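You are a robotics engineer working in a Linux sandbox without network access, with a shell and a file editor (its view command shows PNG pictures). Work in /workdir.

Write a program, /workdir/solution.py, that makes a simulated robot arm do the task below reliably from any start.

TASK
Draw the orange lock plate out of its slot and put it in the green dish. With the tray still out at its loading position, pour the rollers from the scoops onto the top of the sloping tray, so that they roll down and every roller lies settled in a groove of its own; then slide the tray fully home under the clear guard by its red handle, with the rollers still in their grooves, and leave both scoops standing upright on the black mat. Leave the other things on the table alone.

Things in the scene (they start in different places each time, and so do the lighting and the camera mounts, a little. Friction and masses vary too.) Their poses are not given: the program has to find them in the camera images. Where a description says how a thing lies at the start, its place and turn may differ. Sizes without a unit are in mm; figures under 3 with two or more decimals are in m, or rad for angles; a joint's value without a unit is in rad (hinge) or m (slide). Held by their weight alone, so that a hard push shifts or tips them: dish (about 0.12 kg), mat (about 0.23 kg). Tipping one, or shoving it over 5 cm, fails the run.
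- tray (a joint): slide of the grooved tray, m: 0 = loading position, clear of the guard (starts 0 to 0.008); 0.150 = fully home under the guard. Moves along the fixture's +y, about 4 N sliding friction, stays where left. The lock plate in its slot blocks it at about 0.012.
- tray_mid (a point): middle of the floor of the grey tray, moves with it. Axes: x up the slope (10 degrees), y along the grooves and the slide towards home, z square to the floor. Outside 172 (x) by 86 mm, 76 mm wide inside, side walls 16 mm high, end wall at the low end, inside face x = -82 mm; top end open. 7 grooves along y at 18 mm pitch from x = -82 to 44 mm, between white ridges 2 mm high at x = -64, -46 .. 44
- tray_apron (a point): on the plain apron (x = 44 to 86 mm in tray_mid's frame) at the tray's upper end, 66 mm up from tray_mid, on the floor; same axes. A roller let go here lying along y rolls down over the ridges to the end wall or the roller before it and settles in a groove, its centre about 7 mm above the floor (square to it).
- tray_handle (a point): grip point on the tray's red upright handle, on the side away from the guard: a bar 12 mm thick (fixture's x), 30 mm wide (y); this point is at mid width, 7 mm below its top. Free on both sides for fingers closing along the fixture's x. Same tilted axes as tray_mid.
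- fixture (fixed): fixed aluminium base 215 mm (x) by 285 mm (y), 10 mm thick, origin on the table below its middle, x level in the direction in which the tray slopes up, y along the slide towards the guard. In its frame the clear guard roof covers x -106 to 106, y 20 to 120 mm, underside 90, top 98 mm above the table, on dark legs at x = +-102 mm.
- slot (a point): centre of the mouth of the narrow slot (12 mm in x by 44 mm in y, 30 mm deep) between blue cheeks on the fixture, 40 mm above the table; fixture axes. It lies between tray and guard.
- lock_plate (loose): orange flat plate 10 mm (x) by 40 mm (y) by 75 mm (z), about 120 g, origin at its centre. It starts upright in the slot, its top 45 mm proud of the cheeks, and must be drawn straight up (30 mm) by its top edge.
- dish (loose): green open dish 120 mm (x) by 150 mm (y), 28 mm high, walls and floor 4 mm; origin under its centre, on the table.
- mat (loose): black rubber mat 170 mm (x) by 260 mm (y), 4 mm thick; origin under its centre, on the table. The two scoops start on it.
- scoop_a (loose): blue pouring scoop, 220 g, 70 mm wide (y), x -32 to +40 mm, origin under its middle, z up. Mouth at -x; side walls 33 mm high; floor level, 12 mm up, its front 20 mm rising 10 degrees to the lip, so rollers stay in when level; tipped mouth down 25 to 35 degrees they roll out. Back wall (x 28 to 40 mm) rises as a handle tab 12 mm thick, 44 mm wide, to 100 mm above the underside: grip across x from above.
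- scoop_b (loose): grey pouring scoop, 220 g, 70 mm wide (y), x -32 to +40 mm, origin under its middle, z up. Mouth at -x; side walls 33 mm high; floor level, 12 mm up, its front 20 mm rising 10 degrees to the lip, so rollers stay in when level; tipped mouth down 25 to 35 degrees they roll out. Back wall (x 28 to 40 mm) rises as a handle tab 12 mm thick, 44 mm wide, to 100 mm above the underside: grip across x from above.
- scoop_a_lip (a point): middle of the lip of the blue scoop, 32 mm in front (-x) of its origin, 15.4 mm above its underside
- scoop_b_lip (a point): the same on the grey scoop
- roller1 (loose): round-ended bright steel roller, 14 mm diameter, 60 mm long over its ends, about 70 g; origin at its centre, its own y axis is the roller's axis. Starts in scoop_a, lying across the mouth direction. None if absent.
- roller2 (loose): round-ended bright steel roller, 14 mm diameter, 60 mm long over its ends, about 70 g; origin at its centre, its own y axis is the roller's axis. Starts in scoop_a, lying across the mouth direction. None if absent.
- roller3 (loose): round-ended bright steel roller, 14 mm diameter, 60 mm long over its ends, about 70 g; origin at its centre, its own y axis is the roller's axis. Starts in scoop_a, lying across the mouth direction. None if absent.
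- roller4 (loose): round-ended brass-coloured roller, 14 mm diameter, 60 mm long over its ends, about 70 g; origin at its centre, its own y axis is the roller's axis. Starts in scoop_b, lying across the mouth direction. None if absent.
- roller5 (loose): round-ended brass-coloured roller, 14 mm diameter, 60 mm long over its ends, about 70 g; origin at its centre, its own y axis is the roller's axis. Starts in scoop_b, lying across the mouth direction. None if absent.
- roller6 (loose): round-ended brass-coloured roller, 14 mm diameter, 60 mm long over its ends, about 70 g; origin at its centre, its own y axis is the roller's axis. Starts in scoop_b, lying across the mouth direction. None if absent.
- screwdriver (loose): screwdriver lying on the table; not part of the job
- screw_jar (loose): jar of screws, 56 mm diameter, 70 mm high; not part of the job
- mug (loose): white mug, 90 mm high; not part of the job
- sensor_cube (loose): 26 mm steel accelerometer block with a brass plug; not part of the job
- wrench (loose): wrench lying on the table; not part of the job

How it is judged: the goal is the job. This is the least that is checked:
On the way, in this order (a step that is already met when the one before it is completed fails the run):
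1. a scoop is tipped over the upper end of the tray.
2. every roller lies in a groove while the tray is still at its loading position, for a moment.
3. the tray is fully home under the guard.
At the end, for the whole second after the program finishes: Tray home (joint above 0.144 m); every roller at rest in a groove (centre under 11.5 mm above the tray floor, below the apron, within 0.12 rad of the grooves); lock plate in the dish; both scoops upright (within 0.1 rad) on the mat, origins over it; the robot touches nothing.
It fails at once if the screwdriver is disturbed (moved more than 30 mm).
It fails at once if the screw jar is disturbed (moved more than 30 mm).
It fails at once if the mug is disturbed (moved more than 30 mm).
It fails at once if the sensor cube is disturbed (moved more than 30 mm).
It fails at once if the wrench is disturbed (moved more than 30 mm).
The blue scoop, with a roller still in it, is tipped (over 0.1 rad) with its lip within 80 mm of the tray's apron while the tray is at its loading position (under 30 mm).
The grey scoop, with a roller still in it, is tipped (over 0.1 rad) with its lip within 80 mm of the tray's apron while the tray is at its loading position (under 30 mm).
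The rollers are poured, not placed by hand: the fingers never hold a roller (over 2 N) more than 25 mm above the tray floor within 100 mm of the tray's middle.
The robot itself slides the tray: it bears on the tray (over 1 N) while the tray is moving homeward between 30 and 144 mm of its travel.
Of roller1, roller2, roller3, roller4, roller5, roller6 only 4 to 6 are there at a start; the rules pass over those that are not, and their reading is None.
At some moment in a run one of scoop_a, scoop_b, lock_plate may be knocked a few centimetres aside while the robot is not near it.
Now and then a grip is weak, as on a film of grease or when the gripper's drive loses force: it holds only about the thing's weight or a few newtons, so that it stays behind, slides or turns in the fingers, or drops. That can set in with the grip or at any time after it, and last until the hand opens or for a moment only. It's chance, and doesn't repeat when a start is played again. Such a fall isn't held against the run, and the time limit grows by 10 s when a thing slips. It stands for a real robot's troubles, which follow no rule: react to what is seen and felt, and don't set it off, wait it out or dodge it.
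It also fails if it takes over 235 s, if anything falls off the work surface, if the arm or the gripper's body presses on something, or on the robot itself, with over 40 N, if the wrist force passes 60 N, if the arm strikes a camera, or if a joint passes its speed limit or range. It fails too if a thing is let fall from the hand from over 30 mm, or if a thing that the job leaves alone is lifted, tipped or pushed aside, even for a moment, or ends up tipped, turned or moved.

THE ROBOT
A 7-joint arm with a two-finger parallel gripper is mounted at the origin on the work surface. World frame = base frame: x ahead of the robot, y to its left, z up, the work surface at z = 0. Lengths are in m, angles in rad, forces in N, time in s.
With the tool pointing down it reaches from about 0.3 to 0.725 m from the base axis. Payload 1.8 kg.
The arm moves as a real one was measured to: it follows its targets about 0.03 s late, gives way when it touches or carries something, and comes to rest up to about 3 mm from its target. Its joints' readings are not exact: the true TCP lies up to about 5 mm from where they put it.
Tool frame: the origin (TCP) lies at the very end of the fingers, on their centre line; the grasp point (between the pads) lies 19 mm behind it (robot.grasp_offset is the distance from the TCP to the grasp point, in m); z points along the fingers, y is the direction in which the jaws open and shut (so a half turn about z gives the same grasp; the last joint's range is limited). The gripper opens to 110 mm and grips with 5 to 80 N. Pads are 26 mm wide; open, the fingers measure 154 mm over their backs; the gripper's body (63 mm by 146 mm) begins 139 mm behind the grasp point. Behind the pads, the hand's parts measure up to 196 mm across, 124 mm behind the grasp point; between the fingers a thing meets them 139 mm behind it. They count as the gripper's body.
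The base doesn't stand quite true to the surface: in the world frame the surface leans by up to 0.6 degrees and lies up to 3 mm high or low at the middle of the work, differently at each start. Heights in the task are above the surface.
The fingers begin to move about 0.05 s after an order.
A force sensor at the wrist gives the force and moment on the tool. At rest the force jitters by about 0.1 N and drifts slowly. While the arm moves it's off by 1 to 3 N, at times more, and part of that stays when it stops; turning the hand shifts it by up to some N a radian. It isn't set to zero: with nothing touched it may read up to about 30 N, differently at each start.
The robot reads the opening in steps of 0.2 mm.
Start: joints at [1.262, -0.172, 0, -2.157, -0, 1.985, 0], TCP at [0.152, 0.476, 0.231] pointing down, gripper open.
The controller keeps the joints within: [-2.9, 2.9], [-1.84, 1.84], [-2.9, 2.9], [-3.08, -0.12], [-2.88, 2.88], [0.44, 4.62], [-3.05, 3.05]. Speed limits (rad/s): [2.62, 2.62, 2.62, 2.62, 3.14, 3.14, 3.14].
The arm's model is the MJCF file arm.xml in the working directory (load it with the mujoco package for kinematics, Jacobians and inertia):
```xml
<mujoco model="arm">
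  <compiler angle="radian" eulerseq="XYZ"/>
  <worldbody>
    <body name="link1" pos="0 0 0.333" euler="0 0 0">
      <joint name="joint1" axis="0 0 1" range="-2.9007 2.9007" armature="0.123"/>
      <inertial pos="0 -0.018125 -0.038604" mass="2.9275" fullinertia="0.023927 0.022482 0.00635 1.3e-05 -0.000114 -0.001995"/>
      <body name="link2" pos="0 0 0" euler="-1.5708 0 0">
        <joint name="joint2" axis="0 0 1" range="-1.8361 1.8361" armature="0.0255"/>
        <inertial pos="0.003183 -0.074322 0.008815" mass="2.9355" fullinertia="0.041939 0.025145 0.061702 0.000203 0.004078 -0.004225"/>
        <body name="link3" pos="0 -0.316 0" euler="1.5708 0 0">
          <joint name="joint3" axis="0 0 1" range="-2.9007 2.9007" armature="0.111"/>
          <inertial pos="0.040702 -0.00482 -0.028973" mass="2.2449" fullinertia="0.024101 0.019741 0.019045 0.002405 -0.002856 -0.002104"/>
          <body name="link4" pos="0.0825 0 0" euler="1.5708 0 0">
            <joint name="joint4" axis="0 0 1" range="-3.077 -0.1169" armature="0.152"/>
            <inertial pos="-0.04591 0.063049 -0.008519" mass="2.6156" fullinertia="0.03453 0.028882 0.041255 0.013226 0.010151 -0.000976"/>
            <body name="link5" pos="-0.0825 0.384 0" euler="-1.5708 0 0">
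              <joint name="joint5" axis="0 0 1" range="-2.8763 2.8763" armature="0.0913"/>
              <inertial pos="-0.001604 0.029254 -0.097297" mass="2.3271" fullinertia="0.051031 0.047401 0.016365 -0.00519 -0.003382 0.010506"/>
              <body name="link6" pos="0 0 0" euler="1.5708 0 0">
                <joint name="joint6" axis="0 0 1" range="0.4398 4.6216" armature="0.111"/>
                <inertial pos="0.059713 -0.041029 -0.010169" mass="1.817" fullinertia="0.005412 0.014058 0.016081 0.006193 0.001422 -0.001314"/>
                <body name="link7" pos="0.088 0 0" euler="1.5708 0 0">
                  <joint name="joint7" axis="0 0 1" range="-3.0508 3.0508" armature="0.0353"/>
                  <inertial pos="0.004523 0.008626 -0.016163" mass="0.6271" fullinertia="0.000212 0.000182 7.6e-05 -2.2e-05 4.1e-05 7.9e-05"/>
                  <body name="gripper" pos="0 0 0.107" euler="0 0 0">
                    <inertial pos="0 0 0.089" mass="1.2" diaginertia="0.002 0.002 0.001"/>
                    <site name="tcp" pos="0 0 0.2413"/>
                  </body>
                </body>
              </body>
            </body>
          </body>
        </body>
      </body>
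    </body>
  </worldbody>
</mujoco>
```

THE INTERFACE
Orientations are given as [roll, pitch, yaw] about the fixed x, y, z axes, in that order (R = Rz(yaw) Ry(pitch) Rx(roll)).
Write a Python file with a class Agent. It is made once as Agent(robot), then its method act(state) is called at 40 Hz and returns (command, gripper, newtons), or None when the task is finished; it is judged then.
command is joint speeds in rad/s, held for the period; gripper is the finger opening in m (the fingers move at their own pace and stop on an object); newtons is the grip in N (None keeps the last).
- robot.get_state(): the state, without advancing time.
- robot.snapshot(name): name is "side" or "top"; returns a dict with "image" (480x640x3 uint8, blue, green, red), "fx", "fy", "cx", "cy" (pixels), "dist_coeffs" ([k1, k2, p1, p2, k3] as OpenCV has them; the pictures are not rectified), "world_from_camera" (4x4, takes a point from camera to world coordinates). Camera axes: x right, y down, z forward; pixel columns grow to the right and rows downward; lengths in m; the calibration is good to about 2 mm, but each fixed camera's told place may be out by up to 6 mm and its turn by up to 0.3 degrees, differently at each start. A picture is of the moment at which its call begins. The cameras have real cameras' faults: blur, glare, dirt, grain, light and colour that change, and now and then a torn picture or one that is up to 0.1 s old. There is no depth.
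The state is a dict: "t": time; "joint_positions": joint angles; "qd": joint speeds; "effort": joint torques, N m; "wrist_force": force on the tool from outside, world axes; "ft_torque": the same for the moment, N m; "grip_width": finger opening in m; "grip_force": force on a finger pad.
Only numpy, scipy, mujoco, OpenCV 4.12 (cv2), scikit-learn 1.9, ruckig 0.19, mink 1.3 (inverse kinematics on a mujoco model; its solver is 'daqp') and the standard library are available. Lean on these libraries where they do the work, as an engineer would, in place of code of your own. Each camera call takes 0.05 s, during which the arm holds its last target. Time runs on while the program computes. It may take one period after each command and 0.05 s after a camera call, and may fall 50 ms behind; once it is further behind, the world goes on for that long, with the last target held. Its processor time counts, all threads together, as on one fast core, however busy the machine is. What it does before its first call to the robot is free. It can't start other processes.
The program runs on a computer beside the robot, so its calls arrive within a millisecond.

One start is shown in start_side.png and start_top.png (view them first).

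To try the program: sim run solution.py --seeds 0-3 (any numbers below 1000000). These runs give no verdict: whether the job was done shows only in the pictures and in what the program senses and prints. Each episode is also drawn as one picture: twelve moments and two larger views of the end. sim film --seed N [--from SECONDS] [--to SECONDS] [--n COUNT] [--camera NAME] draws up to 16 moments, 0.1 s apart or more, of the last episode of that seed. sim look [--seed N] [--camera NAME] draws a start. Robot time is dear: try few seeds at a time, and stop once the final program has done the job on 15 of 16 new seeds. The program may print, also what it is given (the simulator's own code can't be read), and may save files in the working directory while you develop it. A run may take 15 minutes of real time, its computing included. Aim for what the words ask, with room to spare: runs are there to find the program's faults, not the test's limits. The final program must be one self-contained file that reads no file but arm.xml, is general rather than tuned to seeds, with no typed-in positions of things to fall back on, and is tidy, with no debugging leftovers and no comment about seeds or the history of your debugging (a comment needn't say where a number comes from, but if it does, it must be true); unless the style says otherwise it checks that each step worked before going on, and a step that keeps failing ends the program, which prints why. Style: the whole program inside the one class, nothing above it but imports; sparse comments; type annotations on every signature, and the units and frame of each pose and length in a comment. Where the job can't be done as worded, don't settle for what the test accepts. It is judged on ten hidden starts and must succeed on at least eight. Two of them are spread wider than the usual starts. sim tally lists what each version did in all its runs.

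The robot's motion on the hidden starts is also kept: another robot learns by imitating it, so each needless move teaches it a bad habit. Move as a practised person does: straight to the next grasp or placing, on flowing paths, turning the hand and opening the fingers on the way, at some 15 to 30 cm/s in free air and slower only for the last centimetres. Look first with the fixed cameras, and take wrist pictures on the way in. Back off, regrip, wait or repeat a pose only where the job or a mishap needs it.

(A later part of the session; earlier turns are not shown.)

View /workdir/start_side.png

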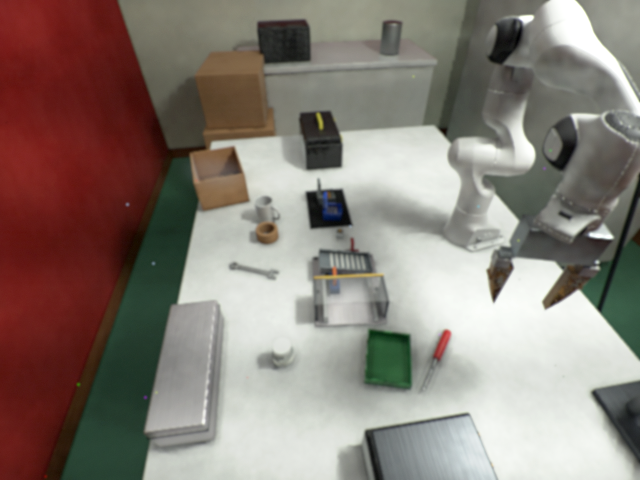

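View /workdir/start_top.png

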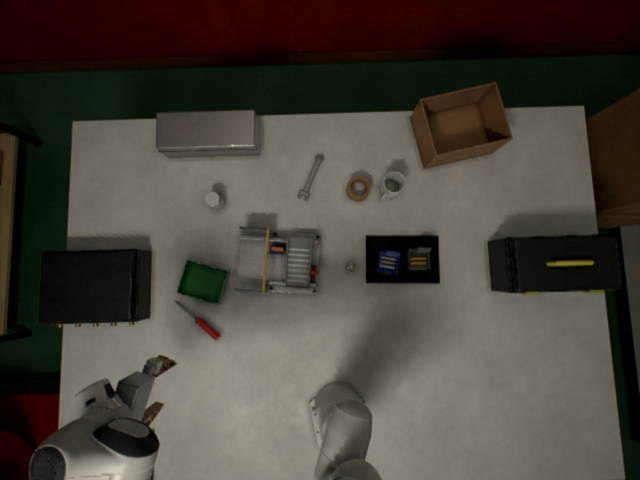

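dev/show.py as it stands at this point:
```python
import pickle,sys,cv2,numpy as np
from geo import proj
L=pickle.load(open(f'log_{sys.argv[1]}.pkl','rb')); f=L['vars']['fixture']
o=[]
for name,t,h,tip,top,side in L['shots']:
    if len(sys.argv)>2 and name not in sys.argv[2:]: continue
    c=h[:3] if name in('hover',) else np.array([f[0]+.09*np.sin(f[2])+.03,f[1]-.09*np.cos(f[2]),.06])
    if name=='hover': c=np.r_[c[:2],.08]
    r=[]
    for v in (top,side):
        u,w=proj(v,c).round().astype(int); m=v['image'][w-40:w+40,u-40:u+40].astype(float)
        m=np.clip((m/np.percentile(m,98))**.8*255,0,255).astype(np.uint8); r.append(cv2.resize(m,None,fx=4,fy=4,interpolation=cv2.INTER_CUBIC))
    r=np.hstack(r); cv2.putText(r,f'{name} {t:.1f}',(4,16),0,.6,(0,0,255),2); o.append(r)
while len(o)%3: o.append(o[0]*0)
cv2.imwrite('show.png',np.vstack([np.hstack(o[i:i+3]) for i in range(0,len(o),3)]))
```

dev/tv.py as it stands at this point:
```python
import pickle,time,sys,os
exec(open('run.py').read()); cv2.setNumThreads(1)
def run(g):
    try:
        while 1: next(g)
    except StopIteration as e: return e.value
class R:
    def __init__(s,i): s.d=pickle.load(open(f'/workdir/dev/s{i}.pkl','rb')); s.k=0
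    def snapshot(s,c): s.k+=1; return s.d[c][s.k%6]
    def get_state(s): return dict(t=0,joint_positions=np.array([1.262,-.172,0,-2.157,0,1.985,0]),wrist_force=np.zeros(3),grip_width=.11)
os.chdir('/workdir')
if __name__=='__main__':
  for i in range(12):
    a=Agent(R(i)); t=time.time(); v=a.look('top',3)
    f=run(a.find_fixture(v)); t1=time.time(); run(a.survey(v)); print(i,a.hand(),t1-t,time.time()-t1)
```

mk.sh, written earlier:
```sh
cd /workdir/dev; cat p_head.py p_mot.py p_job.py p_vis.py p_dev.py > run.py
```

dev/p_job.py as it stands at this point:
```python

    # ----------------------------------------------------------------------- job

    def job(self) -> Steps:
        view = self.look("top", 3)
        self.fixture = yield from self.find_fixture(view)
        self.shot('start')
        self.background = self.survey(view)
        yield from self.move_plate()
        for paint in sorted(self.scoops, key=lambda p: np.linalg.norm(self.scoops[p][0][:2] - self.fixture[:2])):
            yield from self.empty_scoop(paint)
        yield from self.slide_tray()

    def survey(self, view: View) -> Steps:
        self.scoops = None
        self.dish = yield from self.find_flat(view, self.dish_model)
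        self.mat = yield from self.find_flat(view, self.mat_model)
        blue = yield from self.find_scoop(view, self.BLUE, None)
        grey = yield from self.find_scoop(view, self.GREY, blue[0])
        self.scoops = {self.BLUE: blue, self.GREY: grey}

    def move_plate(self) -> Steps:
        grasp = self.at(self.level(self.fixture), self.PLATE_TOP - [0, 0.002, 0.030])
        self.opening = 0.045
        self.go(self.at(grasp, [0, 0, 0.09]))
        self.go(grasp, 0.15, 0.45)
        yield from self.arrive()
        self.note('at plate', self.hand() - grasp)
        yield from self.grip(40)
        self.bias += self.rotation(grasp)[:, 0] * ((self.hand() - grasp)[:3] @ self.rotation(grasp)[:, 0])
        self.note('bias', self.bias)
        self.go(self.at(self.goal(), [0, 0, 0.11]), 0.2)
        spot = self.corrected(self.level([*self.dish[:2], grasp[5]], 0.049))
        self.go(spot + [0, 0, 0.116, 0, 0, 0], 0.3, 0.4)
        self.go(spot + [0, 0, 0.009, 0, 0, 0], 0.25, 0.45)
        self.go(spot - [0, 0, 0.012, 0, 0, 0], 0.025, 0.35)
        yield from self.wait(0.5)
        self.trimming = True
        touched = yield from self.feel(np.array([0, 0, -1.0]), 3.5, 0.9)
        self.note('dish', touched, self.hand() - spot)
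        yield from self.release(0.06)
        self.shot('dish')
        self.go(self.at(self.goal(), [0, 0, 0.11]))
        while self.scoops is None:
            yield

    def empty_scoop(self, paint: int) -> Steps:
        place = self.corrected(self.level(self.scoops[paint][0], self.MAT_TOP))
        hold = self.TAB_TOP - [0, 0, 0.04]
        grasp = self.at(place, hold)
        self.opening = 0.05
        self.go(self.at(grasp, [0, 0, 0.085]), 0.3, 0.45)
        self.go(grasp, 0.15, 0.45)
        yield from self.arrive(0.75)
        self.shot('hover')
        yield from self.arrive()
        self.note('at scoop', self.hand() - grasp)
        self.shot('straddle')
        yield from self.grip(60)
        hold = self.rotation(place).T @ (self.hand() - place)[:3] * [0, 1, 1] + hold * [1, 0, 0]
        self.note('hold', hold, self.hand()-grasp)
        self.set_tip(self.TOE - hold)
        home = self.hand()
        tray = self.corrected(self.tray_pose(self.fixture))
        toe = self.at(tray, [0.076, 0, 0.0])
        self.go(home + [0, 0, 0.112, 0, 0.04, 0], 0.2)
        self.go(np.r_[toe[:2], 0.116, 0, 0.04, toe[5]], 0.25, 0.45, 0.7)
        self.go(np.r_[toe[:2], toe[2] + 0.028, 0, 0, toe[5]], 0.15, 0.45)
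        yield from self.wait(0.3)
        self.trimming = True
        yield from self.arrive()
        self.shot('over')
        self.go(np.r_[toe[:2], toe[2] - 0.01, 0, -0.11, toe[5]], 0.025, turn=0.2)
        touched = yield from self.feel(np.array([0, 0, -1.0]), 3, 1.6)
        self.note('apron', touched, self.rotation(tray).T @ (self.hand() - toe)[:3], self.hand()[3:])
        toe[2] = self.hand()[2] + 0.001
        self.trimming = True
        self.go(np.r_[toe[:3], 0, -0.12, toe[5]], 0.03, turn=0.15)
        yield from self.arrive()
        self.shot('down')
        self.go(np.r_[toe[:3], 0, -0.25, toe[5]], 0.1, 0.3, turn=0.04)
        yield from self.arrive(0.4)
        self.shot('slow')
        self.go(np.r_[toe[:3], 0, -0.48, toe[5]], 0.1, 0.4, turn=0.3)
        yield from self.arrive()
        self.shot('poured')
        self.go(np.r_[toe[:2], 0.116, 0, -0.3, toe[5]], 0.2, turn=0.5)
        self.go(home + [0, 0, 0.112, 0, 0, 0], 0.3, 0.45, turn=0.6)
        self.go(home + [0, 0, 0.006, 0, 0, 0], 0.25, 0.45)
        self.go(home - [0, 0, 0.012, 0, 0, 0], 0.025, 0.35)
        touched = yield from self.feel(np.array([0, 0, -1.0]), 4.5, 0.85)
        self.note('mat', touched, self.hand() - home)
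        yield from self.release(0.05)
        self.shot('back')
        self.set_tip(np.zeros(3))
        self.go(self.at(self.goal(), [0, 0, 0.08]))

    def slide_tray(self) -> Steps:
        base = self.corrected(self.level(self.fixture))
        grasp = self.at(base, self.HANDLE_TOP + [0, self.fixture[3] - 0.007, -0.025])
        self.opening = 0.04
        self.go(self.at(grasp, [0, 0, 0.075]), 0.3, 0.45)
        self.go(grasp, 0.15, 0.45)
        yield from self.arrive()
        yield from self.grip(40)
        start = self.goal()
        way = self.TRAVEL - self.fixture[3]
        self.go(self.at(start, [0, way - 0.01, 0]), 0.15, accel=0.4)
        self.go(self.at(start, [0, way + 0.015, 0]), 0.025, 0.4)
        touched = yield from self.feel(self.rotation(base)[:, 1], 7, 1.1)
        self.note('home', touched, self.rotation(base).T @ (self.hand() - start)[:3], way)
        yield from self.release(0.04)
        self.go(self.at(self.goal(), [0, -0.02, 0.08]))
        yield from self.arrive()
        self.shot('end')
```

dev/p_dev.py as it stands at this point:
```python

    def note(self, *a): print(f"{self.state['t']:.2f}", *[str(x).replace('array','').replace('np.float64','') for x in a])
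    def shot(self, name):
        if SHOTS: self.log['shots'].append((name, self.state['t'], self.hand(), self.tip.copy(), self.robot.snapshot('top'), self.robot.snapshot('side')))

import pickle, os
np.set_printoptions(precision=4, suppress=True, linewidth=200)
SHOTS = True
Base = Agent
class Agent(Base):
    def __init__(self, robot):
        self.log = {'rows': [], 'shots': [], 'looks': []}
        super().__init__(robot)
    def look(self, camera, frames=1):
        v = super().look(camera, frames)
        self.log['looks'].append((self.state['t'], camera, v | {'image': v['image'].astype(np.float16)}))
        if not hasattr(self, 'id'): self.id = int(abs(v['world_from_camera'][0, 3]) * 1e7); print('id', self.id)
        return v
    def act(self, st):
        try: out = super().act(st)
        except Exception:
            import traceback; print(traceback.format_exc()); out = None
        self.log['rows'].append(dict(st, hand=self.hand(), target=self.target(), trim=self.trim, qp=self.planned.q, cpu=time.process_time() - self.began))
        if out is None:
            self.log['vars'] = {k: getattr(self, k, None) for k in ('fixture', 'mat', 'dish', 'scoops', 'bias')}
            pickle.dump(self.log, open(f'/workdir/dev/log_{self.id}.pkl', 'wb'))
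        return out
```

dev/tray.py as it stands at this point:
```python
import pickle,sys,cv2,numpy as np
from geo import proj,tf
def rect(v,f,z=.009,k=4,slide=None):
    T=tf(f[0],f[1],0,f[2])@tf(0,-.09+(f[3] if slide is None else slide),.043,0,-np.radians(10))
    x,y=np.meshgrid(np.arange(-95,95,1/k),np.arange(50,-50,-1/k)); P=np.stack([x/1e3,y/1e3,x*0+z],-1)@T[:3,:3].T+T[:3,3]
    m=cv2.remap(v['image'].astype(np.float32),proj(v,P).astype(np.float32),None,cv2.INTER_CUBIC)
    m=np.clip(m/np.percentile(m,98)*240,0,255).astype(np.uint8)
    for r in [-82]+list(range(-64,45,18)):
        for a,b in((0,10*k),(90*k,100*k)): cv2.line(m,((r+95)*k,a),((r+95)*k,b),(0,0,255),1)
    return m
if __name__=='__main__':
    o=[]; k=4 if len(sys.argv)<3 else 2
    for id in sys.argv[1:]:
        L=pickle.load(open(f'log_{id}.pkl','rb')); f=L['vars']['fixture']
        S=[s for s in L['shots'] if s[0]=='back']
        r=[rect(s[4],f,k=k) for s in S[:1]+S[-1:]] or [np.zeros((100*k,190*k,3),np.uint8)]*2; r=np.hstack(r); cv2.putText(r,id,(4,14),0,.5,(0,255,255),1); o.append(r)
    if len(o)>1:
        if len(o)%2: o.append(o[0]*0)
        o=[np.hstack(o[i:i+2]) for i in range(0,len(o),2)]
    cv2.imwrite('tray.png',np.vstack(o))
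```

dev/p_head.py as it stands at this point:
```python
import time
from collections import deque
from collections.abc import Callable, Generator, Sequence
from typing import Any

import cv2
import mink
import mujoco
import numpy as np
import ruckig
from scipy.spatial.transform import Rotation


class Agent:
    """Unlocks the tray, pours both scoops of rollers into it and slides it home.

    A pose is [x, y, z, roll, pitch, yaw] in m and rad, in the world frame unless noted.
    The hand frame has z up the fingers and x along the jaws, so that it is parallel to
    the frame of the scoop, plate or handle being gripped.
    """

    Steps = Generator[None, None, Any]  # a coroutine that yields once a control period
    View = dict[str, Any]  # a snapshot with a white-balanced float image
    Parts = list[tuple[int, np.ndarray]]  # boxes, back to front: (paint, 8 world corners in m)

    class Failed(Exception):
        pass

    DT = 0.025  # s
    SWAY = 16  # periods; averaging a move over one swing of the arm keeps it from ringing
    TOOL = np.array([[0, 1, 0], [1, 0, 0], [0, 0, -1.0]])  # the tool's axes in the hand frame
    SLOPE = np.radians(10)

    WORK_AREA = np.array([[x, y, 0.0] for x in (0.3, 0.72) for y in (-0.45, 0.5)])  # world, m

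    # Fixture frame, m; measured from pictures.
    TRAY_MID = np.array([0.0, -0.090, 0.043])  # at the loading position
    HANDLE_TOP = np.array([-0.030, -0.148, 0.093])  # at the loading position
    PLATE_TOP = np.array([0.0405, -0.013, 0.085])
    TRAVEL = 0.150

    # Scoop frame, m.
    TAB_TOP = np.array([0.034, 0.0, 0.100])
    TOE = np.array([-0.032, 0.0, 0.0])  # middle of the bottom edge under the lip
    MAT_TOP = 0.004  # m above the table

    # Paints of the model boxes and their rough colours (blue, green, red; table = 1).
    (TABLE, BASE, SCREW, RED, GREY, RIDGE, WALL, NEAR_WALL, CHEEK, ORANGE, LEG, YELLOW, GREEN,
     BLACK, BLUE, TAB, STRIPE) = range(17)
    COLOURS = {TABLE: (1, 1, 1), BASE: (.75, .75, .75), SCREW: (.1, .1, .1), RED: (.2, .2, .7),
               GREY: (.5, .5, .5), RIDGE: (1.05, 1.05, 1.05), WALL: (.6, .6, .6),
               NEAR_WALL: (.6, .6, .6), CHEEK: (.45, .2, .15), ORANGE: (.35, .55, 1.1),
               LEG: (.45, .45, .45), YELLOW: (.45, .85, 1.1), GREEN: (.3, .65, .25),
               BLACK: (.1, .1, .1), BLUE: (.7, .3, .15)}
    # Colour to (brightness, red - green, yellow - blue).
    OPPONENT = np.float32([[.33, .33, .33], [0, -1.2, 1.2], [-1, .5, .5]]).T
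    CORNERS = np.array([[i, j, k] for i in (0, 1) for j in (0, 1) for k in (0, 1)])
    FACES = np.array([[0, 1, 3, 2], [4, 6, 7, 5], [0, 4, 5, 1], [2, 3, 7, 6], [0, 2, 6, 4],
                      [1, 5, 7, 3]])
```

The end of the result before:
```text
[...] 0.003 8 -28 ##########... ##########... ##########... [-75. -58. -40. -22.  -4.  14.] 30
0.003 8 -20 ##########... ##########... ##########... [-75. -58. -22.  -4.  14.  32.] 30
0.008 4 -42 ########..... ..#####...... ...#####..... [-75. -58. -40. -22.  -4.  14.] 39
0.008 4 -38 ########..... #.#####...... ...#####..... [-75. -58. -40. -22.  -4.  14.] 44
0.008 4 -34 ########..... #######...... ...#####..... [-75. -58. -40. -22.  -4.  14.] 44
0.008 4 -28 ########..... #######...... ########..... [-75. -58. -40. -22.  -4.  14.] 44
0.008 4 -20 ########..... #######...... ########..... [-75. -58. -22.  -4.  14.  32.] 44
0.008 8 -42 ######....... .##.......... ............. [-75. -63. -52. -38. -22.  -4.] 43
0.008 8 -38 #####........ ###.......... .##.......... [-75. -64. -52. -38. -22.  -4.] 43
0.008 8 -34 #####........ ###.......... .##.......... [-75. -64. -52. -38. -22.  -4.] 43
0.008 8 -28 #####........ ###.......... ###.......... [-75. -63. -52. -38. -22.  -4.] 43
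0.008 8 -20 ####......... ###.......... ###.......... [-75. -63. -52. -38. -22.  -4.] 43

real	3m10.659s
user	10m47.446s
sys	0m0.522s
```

```bash
cd /workdir/dev; python - <<'E'
s=open('p_job.py').read()
s=s.replace("        yield from self.slide_tray()","        yield from self.spread()\n        yield from self.slide_tray()")
s=s.replace("    def slide_tray",'''    def spread(self) -> Steps:
        tray = self.corrected(self.tray_pose(self.fixture))
        along, up = self.rotation(tray)[:, 0], self.rotation(tray)[:, 2]
        self.go(np.r_[self.at(tray, [-0.045, 0, 0.09])[:2], 0.135, tray[3:]], 0.3, 0.45)
        self.go(self.at(tray, [-0.057, 0, 0.024]), 0.2, 0.45)
        yield from self.wait(0.9)
        self.opening, self.squeeze = 0.0, 20.0
        yield from self.arrive()
        rest = self.force(4)
        self.trimming = False
        for tick in range(500):
            local = self.rotation(tray).T @ (self.origin - tray)[:3]
            load = self.force(1) - rest
            press = load @ up + max(-load @ along, 0)
            rise = np.clip(0.008 * (press - 5), max(-0.025, 4 * (0.003 - local[2])), 0.02)
            self.origin[:3] += up * rise * self.DT
            if not self.moves and (press > 3.5 or local[2] < 0.006) and local[0] < -0.05:
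                self.go(self.at(self.goal(), [0.025, 0, 0]), 0.025)
            if not self.moves and local[0] > -0.04:
                break
            if tick % 6 == 0: self.note('  sp', self.rotation(tray).T @ (self.hand() - tray)[:3] * 1e3, local*1e3, self.rotation(tray).T @ load)
            yield
        self.go(self.at(self.goal(), [-0.015, 0, 0.004]), 0.025)
        self.go(self.at(self.goal(), [0, 0, 0.085]), 0.15, 0.25)
        self.trimming = True
        yield from self.arrive(0.5)

    def slide_tray''')
s=s.replace("        yield from self.grip(40)\n        start = self.goal()","        self.shot('handle')\n        yield from self.grip(40)\n        start = self.goal()")
s=s.replace("self.go(self.at(grasp, [0, 0, 0.075]), 0.3, 0.45)","self.go(self.at(grasp, [0, 0, 0.055]), 0.3, 0.4)")
open('p_job.py','w').write(s)
s=open('p_dev.py').read()
s=s.replace("        self.log['rows']","""        flag = (self.opening == 0, self.opening == 0 and st['grip_force'] > .7 * self.squeeze)
        if getattr(self, 'flag', None) == (True, True) and flag == (True, False): self.note('WEAK', st['grip_force'], st['grip_width'])
        self.flag = flag
        self.log['rows']""")
open('p_dev.py','w').write(s)
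s=open('tray.py').read()
s=s.replace("r=[rect(s[4],f,k=k) for s in S[:1]+S[-1:]]","S=S[-1:]+[s for s in L['shots'] if s[0]=='clear']; r=[rect(s[4],f,k=k) for s in S]")
open('tray.py','w').write(s)
E
sed -i 's/0.0, -0.090, 0.043\]/0.0, -0.090, 0.044]/' p_head.py
sed -i "s|^        self.shot('end')|        self.shot('end')\n        self.go(self.goal()+[-.05,-.3,.05,0,0,0])\n        yield from self.arrive()\n        self.shot('clear')|" p_job.py
sed -i "s/r=\[rect(s\[4\],f,k=k) for s in S\]/r=[rect(s[4],f,k=k,slide=.15 if s[0]=='clear' else None) for s in S]/" tray.py
sh mk.sh; cd ..; time sim run dev/run.py --seeds 8-11 | grep -v -e flat -e 'scoop 14' -e 'scoop 4' -e printed -e ' at ' -e hold -e drawn
```

```text
seed 8: ran (56.97 s, 0.42 s of it while the program computed)
  peaks (forces smoothed over 0.04 s; joint_speed as a share of its limit): {'wrist_N': 11.3, 'joint_speed': 0.42}
    id 4668896
    0.00 fixture [0.4855 0.1778 0.1116 0.0094] 0.5349974432763233
    4.07 grip 0.007869000000000001 39.981899325071026 [-1.8241 -0.1238  1.1738]
    4.07 bias [-0.0023 -0.0003  0.    ]
    6.97 dish True [ 0.0006 -0.0006  0.0004 -0.0003  0.0001 -0.0002]
    11.87 grip 0.009882 59.95019335829966 [-0.3595  0.1624  1.0435]
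    16.64 apron True [ 0.0005 -0.0001  0.001 ] [ 0.0027 -0.0783  0.11  ]
    25.29 mat True [ 0.0014  0.0007  0.0009  0.001  -0.0019  0.0026]
    27.99 grip 0.009882 59.9881531578103 [ 0.6177 -0.2025 -0.5807]
    32.67 apron True [0.003  0.0002 0.0163] [ 0.0027 -0.0328  0.1105]
    42.09 mat True [ 0.0015  0.0005  0.0001 -0.0001 -0.0017  0.0009]
    45.49   sp [-56.3596  -1.0575  23.9885] [-57.   0.  24.] [ 0.1227 -0.1126  0.3767]
    45.64   sp [-56.5232  -1.0556  22.9259] [-57.     0.    20.25] [0.1453 0.0706 0.787 ]
    45.79   sp [-56.9061  -0.8254  17.9516] [-57.    0.   16.5] [0.0753 0.1071 0.3561]
    45.94   sp [-56.8489  -0.6122  14.168 ] [-57.     0.    12.75] [ 0.2832 -0.2815  0.7554]
    46.09   sp [-55.634  -0.292  11.858] [-57.       0.       9.3912] [ 0.6798 -0.1944  3.3862]
    46.24   sp [-54.9186  -0.1587  10.9933] [-57.       0.       8.2928] [ 1.1333 -0.7337  3.4569]
    46.39   sp [-53.9242  -0.1292   9.5928] [-57.       0.       6.9336] [ 0.6346 -0.9636  3.6187]
    46.54   sp [-52.149    0.0392   7.0946] [-57.       0.       5.1873] [-0.2666 -0.1388  1.6202]
    46.69   sp [-48.9339   0.2703   4.8222] [-57.       0.       4.1624] [0.0479 0.2257 0.4553]
    46.84   sp [-46.5307   0.1699   4.4619] [-57.       0.       4.7627] [-2.6237  0.3099  0.8381]
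    46.99   sp [-43.6473   0.1726   6.2185] [-57.       0.       6.3374] [-2.4085  0.0367  1.2328]
    47.14   sp [-36.9226   0.2414   6.8859] [-57.       0.       4.9395] [-0.3385 -0.2171  2.1206]
    47.29   sp [-34.7119   0.1528   4.2538] [-57.       0.       4.0307] [-0.2894 -0.1127  0.3235]
    47.44   sp [-32.1799   0.1258   4.463 ] [-57.       0.       3.5478] [-0.3268 -0.1626  1.0134]
    50.59 grip 0.009699 40.00831681859836 [-0.7687 -0.2948  0.1119]
    52.87 home True [-0.0007  0.1427  0.    ] 0.1405579375362786
seed 9: ran (54.28 s, 0.47 s of it while the program computed)
  peaks (forces smoothed over 0.04 s; joint_speed as a share of its limit): {'wrist_N': 12.22, 'joint_speed': 0.44}
    id 4493541
    0.00 fixture [0.5433 0.1105 0.1074 0.004 ] 0.5239156788140211
    4.69 grip 0.007869000000000001 39.962307377381876 [-1.5821  0.0991 -0.4595]
    4.69 bias [-0.0093 -0.001   0.    ]
    7.82 dish True [ 0.0009 -0.0009 -0.0012 -0.0016 -0.0008  0.0001]
    12.34 grip 0.009882 59.966999506296936 [-0.5267  0.4272  0.2752]
    15.84 apron True [ 0.0031 -0.0007  0.0157] [-0.0011 -0.0353  0.1053]
    24.24 mat True [ 0.0011  0.0008  0.      0.0007 -0.0015  0.0024]
    26.89 grip 0.009882 59.966960450556144 [-0.8231  0.3989  0.7802]
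    31.47 apron True [-0.0001 -0.0004  0.    ] [-0.0009 -0.0798  0.1032]
    39.92 mat True [ 0.0012  0.001   0.0002  0.0006 -0.0014  0.0007]
    42.82   sp [-56.6999  -1.4033  24.3186] [-57.   0.  24.] [ 0.1139  0.0033 -0.0661]
    42.97   sp [-56.9114  -1.278   23.024 ] [-57.     0.    20.25] [0.4402 0.1102 0.7677]
    43.12   sp [-57.2271  -1.3935  17.9329] [-57.    0.   16.5] [-0.1559 -0.2205 -0.5585]
    43.27   sp [-57.2216  -1.4385  14.2511] [-57.     0.    12.75] [ 0.2324 -0.0598  0.161 ]
    43.42   sp [-56.0366  -1.4941  11.8645] [-57.      0.      9.119] [0.8352 0.0361 2.4022]
    43.57   sp [-54.9889  -1.5364  10.552 ] [-57.       0.       7.4025] [ 0.4967 -0.1068  3.7014]
    43.72   sp [-53.8108  -1.5028   8.8298] [-57.      0.      5.729] [-0.3749  0.0542  2.0858]
    43.87   sp [-51.854   -1.4689   6.1009] [-57.       0.       4.4503] [0.1259 0.168  1.1328]
    44.02   sp [-48.707   -1.543    4.5273] [-57.       0.       3.7708] [-0.3789 -0.1743  0.2243]
    44.17   sp [-46.3648  -1.4944   4.2594] [-57.       0.       3.7844] [-2.9186 -0.4062  1.8417]
    44.32   sp [-43.9027  -1.4461   5.6677] [-57.      -0.       5.4608] [-2.6115 -0.2202  0.9833]
    44.47   sp [-37.0249  -1.5441   6.3892] [-57.      -0.       4.5245] [-1.1273 -0.0667  1.6943]
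    44.62   sp [-34.3338  -1.622    4.1438] [-57.       0.       3.8102] [-0.4023 -0.058   0.0304]
    44.77   sp [-31.9633  -1.6212   4.3236] [-57.      -0.       3.4306] [-0.2772 -0.1584  0.6912]
    47.92 grip 0.009699 40.012966312824574 [-0.6869  0.0077  0.0115]
    50.12 home True [-0.0008  0.144  -0.0002] 0.14598588017331318
seed 10: ran (52.52 s, 0.47 s of it while the program computed)
  peaks (forces smoothed over 0.04 s; joint_speed as a share of its limit): {'wrist_N': 11.04, 'joint_speed': 0.44}
    id 4759346
    0.00 fixture [ 0.5353  0.031  -0.147   0.0053] 0.6327454533593357
    4.25 grip 0.008052 39.97568289006267 [-0.9448  0.2042 -0.5595]
    4.25 bias [-0.0018  0.0003  0.    ]
    7.22 dish True [ 0.0009 -0.0007  0.0015  0.0002 -0.0012 -0.0001]
    11.45 grip 0.009882 59.95939135338631 [-0.6457  0.0378  0.9794]
    15.22 apron True [0.0004 0.0001 0.0019] [ 0.0024 -0.0744 -0.1482]
    23.07 mat True [ 0.0009  0.0009  0.0006  0.0011 -0.0012  0.0003]
    25.77 grip 0.009882 59.967931573273745 [-0.5538  0.3878  0.8596]
    29.95 apron True [0.0004 0.     0.0024] [ 0.0025 -0.0727 -0.1486]
    38.20 mat True [ 0.0014  0.0009  0.0002  0.0013 -0.0017  0.0017]
    41.02   sp [-56.505   -0.9684  24.3082] [-57.   0.  24.] [0.0886 0.032  0.0477]
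    41.17   sp [-56.7671  -0.9057  22.9154] [-57.     0.    20.25] [-0.0044 -0.1164  0.631 ]
    41.33   sp [-57.0265  -0.7627  17.8463] [-57.   -0.   16.5] [ 0.1079 -0.212  -0.0432]
    41.48   sp [-56.3812  -0.6367  14.5803] [-57.    -0.    12.75] [ 0.8639 -0.3661  2.2949]
    41.62   sp [-54.7272  -0.4827  12.9859] [-57.      -0.      10.6059] [ 1.6199 -0.3464  2.8143]
    41.77   sp [-54.1103  -0.399   12.0957] [-57.      -0.       8.9207] [ 1.389  -0.3286  3.7091]
    41.92   sp [-52.9875  -0.3398  10.508 ] [-57.      -0.       7.6745] [ 0.3784 -0.3789  3.5085]
    42.08   sp [-50.9631  -0.183    7.6288] [-57.      -0.       5.6029] [-0.4851  0.0298  1.8088]
    42.23   sp [-48.2154  -0.0472   5.067 ] [-57.      -0.       4.3833] [-0.5686  0.0263  0.3951]
    42.38   sp [-45.3999   0.0613   4.9487] [-57.       0.       4.6596] [-2.984  -0.1442  1.9895]
    42.52   sp [-39.9614   0.3152   5.5197] [-57.      -0.       3.9769] [-1.0168  0.0157  1.2832]
    42.67   sp [-36.1962   0.2707   3.9151] [-57.       0.       3.5191] [-0.4724 -0.1356  0.0211]
    42.83   sp [-33.3231   0.2812   3.7888] [-57.      -0.       3.2759] [-0.9557 -0.2499  0.9462]
    42.98   sp [-32.5364   0.2687   3.7944] [-57.      -0.       3.1466] [-0.9837 -0.0466  0.912 ]
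    46.02 grip 0.009882 40.01493449031841 [-0.1906 -0.3163 -1.2497]
    48.27 home True [-0.0006  0.1457  0.0006] 0.14474928805294815
seed 11: ran (54.68 s, 0.28 s of it while the program computed)
  peaks (forces smoothed over 0.04 s; joint_speed as a share of its limit): {'wrist_N': 11.4, 'joint_speed': 0.41}
    id 4327810
    0.00 fixture [ 0.5973  0.1407 -0.187   0.0055] 0.5735848164047288
    4.22 grip 0.007869000000000001 39.95761722886415 [ 1.469  -0.4837 -0.1746]
    4.22 bias [ 0.0034 -0.0007  0.    ]
    7.62 dish True [ 0.0012 -0.0005 -0.0014  0.0008 -0.0013 -0.0004]
    12.05 grip 0.009882 59.98942574739772 [-1.2289  0.3878  1.3053]
    16.15 apron True [ 0.0004 -0.0002  0.0021] [ 0.0008 -0.074  -0.1874]
    24.30 mat True [ 0.0009  0.0009  0.0003  0.0006 -0.0023  0.0001]
    27.00 grip 0.009882 59.99616070118236 [-0.6352 -0.0145  0.5808]
    31.57 apron True [ 0.0005 -0.0009  0.0016] [-0.0002 -0.0761 -0.1869]
    40.02 mat True [ 0.0011  0.001   0.0017  0.     -0.0018 -0.0005]
    42.83   sp [-56.2678  -0.9518  24.1095] [-57.  -0.  24.] [ 0.0493 -0.0603  0.3909]
    42.98   sp [-56.5174  -0.8664  23.0386] [-57.    -0.    20.25] [-0.1444 -0.1523  0.7742]
    43.12   sp [-56.8363  -0.9744  17.9837] [-57.    0.   16.5] [ 0.0781  0.2395 -0.3665]
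    43.27   sp [-56.8765  -0.9949  14.1634] [-57.     0.    12.75] [ 0.0326 -0.0052  0.3406]
    43.42   sp [-57.0132  -1.0318  10.8887] [-57.   0.   9.] [-0.0417 -0.0084  1.8138]
    43.58   sp [-55.0339  -0.9662   9.6063] [-57.       0.       6.5294] [ 1.1884 -0.228   3.4646]
    43.73   sp [-53.7382  -0.714    9.0387] [-57.       0.       5.4788] [ 1.6065 -0.0941  4.0816]
    43.88   sp [-53.0408  -0.5953   7.5285] [-57.       0.       4.5092] [ 1.5111 -0.2425  3.9836]
    44.02   sp [-50.9367  -0.7654   5.3229] [-57.       0.       3.8021] [-0.0469  0.153   0.6115]
    44.17   sp [-47.8061  -0.8639   3.7431] [-57.       0.       3.4262] [ 0.0175  0.0872 -0.3277]
    44.33   sp [-43.8713  -1.1449   4.0662] [-57.      -0.       3.2265] [-0.322  -0.0645  0.9848]
    44.48   sp [-42.6547  -1.3417   4.232 ] [-57.      -0.       3.6787] [-3.7862  0.1545  2.5807]
    44.62   sp [-36.9698  -1.3692   5.4807] [-57.      -0.       3.7372] [-0.9985  0.2423  1.5058]
    44.77   sp [-32.7297  -1.776    3.8831] [-57.      -0.       3.3918] [ 0.327   0.0481 -0.2198]
    44.92   sp [-31.2104  -1.4157   3.6015] [-57.      -0.       3.2082] [ 0.1315 -0.0008 -0.2803]
    48.02 grip 0.009882 39.990599676116716 [ 0.1215 -0.2497 -0.1565]
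    50.58 home True [0.0017 0.1495 0.0002] 0.14446111050885477
4 run

real	2m1.937s
user	0m0.028s
sys	0m0.026s
```

```bash
cd /workdir/dev; python tray.py 4668896 4493541 4759346 4327810; python show.py 4668896 over down slow handle end clear
```

View /workdir/dev/tray.png

View /workdir/dev/show.png

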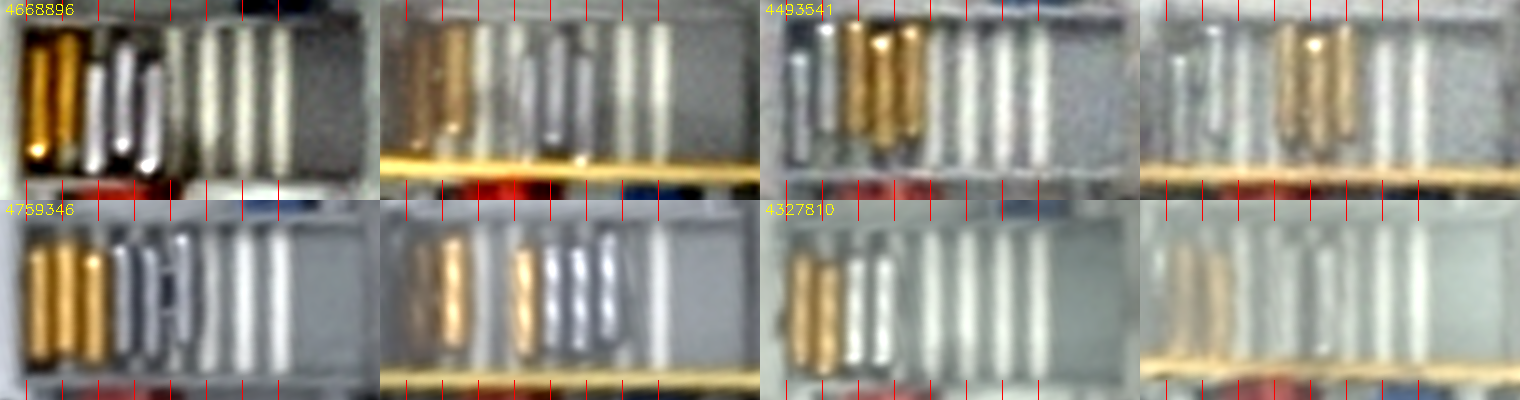

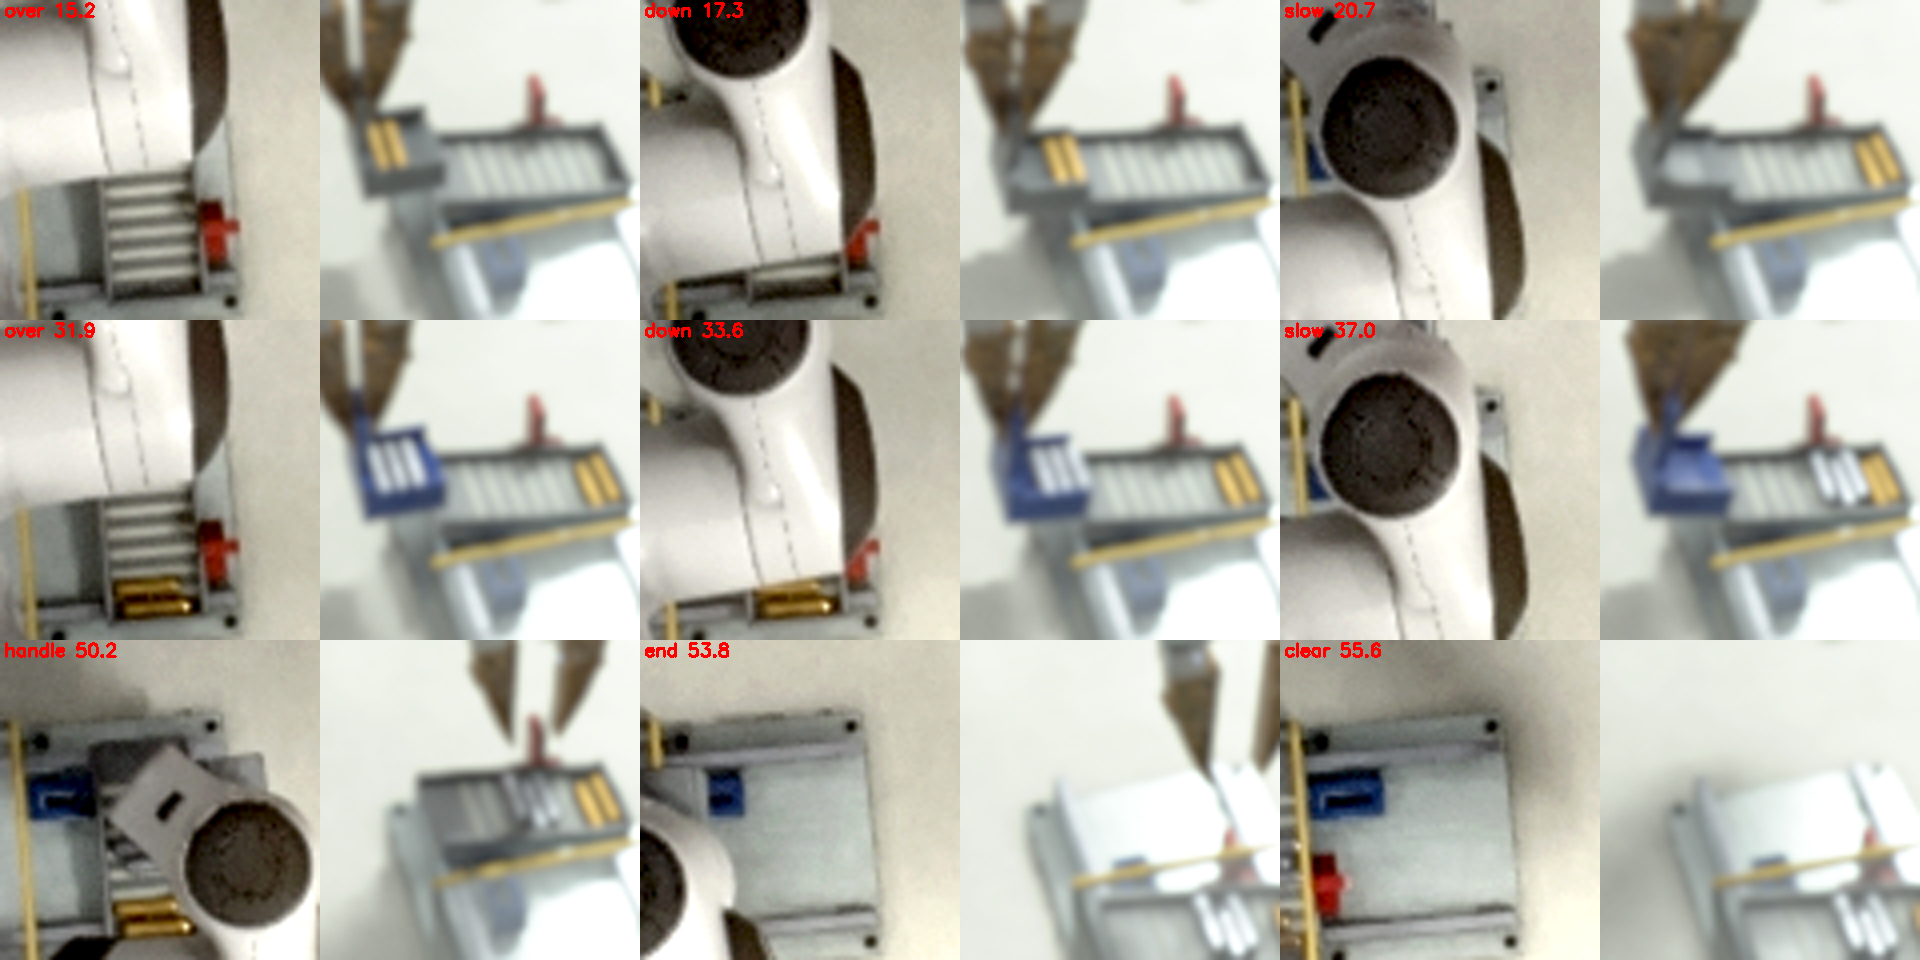

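```bash
cd /workdir/dev; cat > prof.py <<'E'
from tv import *
os.chdir('/workdir/dev')
from tray import rect
ids=sys.argv[1:]; o=[]
class RR(R):
    def __init__(s): pass
os.chdir('/workdir'); a=Agent(RR()); os.chdir('dev')
def mk(s,cam):
    a.robot.snapshot=lambda c:s; return Base.look(a,cam)
for id in ids:
    L=pickle.load(open(f'log_{id}.pkl','rb')); f=L['vars']['fixture']; S=L['shots']
    st=[s for s in S if s[0]=='straddle'][0]; bk=[s for s in S if s[0]=='back']; hd=[s for s in S if s[0]=='handle'] or bk[:1]
    v=mk(st[5],'side'); m=lambda p:a.fixture_model(np.r_[p[:3],f[3]],False)
    _,g=run(a.search(v,m,np.array([[-.01,-.01,.05],[.01,.01,.05]])+[*f[:2],0],[f[2]],3))
    g,fit=run(a.refine(v,m,g,[.001,.0015,.01],(a.BASE,a.LEG),12)); g=np.r_[g,f[3]]; print(id,g-f,fit)
    o.append(np.hstack([rect(st[4],f,k=2),rect(bk[-1][4],f,k=2),rect(st[5],g,k=2),rect(bk[-1][5],g,k=2),rect(hd[0][5],g,k=2)])[30:170])
cv2.imwrite('tray.png',np.vstack(o))
E
python prof.py 4483685 4408869 4399003 4428080 4389993 4408323 4765400 4217354 4668896 4493541 4759346 4327810
```

View /workdir/dev/tray.png

```text
4483685 [-0.0078  0.0014  0.0058  0.    ] 0.6534618437887123
4408869 [ 0.0025 -0.0074  0.0086  0.    ] 0.6599365130241439
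4399003 [ 0.0049  0.0112 -0.0047  0.    ] 0.6667937589234293
4428080 [-0.0003  0.0054 -0.0096  0.    ] 0.6044976973849321
4389993 [0.0041 0.0011 0.0161 0.    ] 0.5209264525290891
4408323 [0.0019 0.0024 0.0065 0.    ] 0.5519743015791692
4765400 [ 0.001   0.0021 -0.0006  0.    ] 0.5800498575015793
4217354 [0.0028 0.0041 0.0026 0.    ] 0.6329899254775191
4668896 [-0.0036 -0.0041  0.0003  0.    ] 0.5394812662488786
4493541 [-0.0033  0.0125  0.0116  0.    ] 0.6278967819183032
4759346 [-0.001   0.0074  0.0112  0.    ] 0.5795945369002007
4327810 [ 0.0122 -0.002   0.001   0.    ] 0.5734356082391792
```

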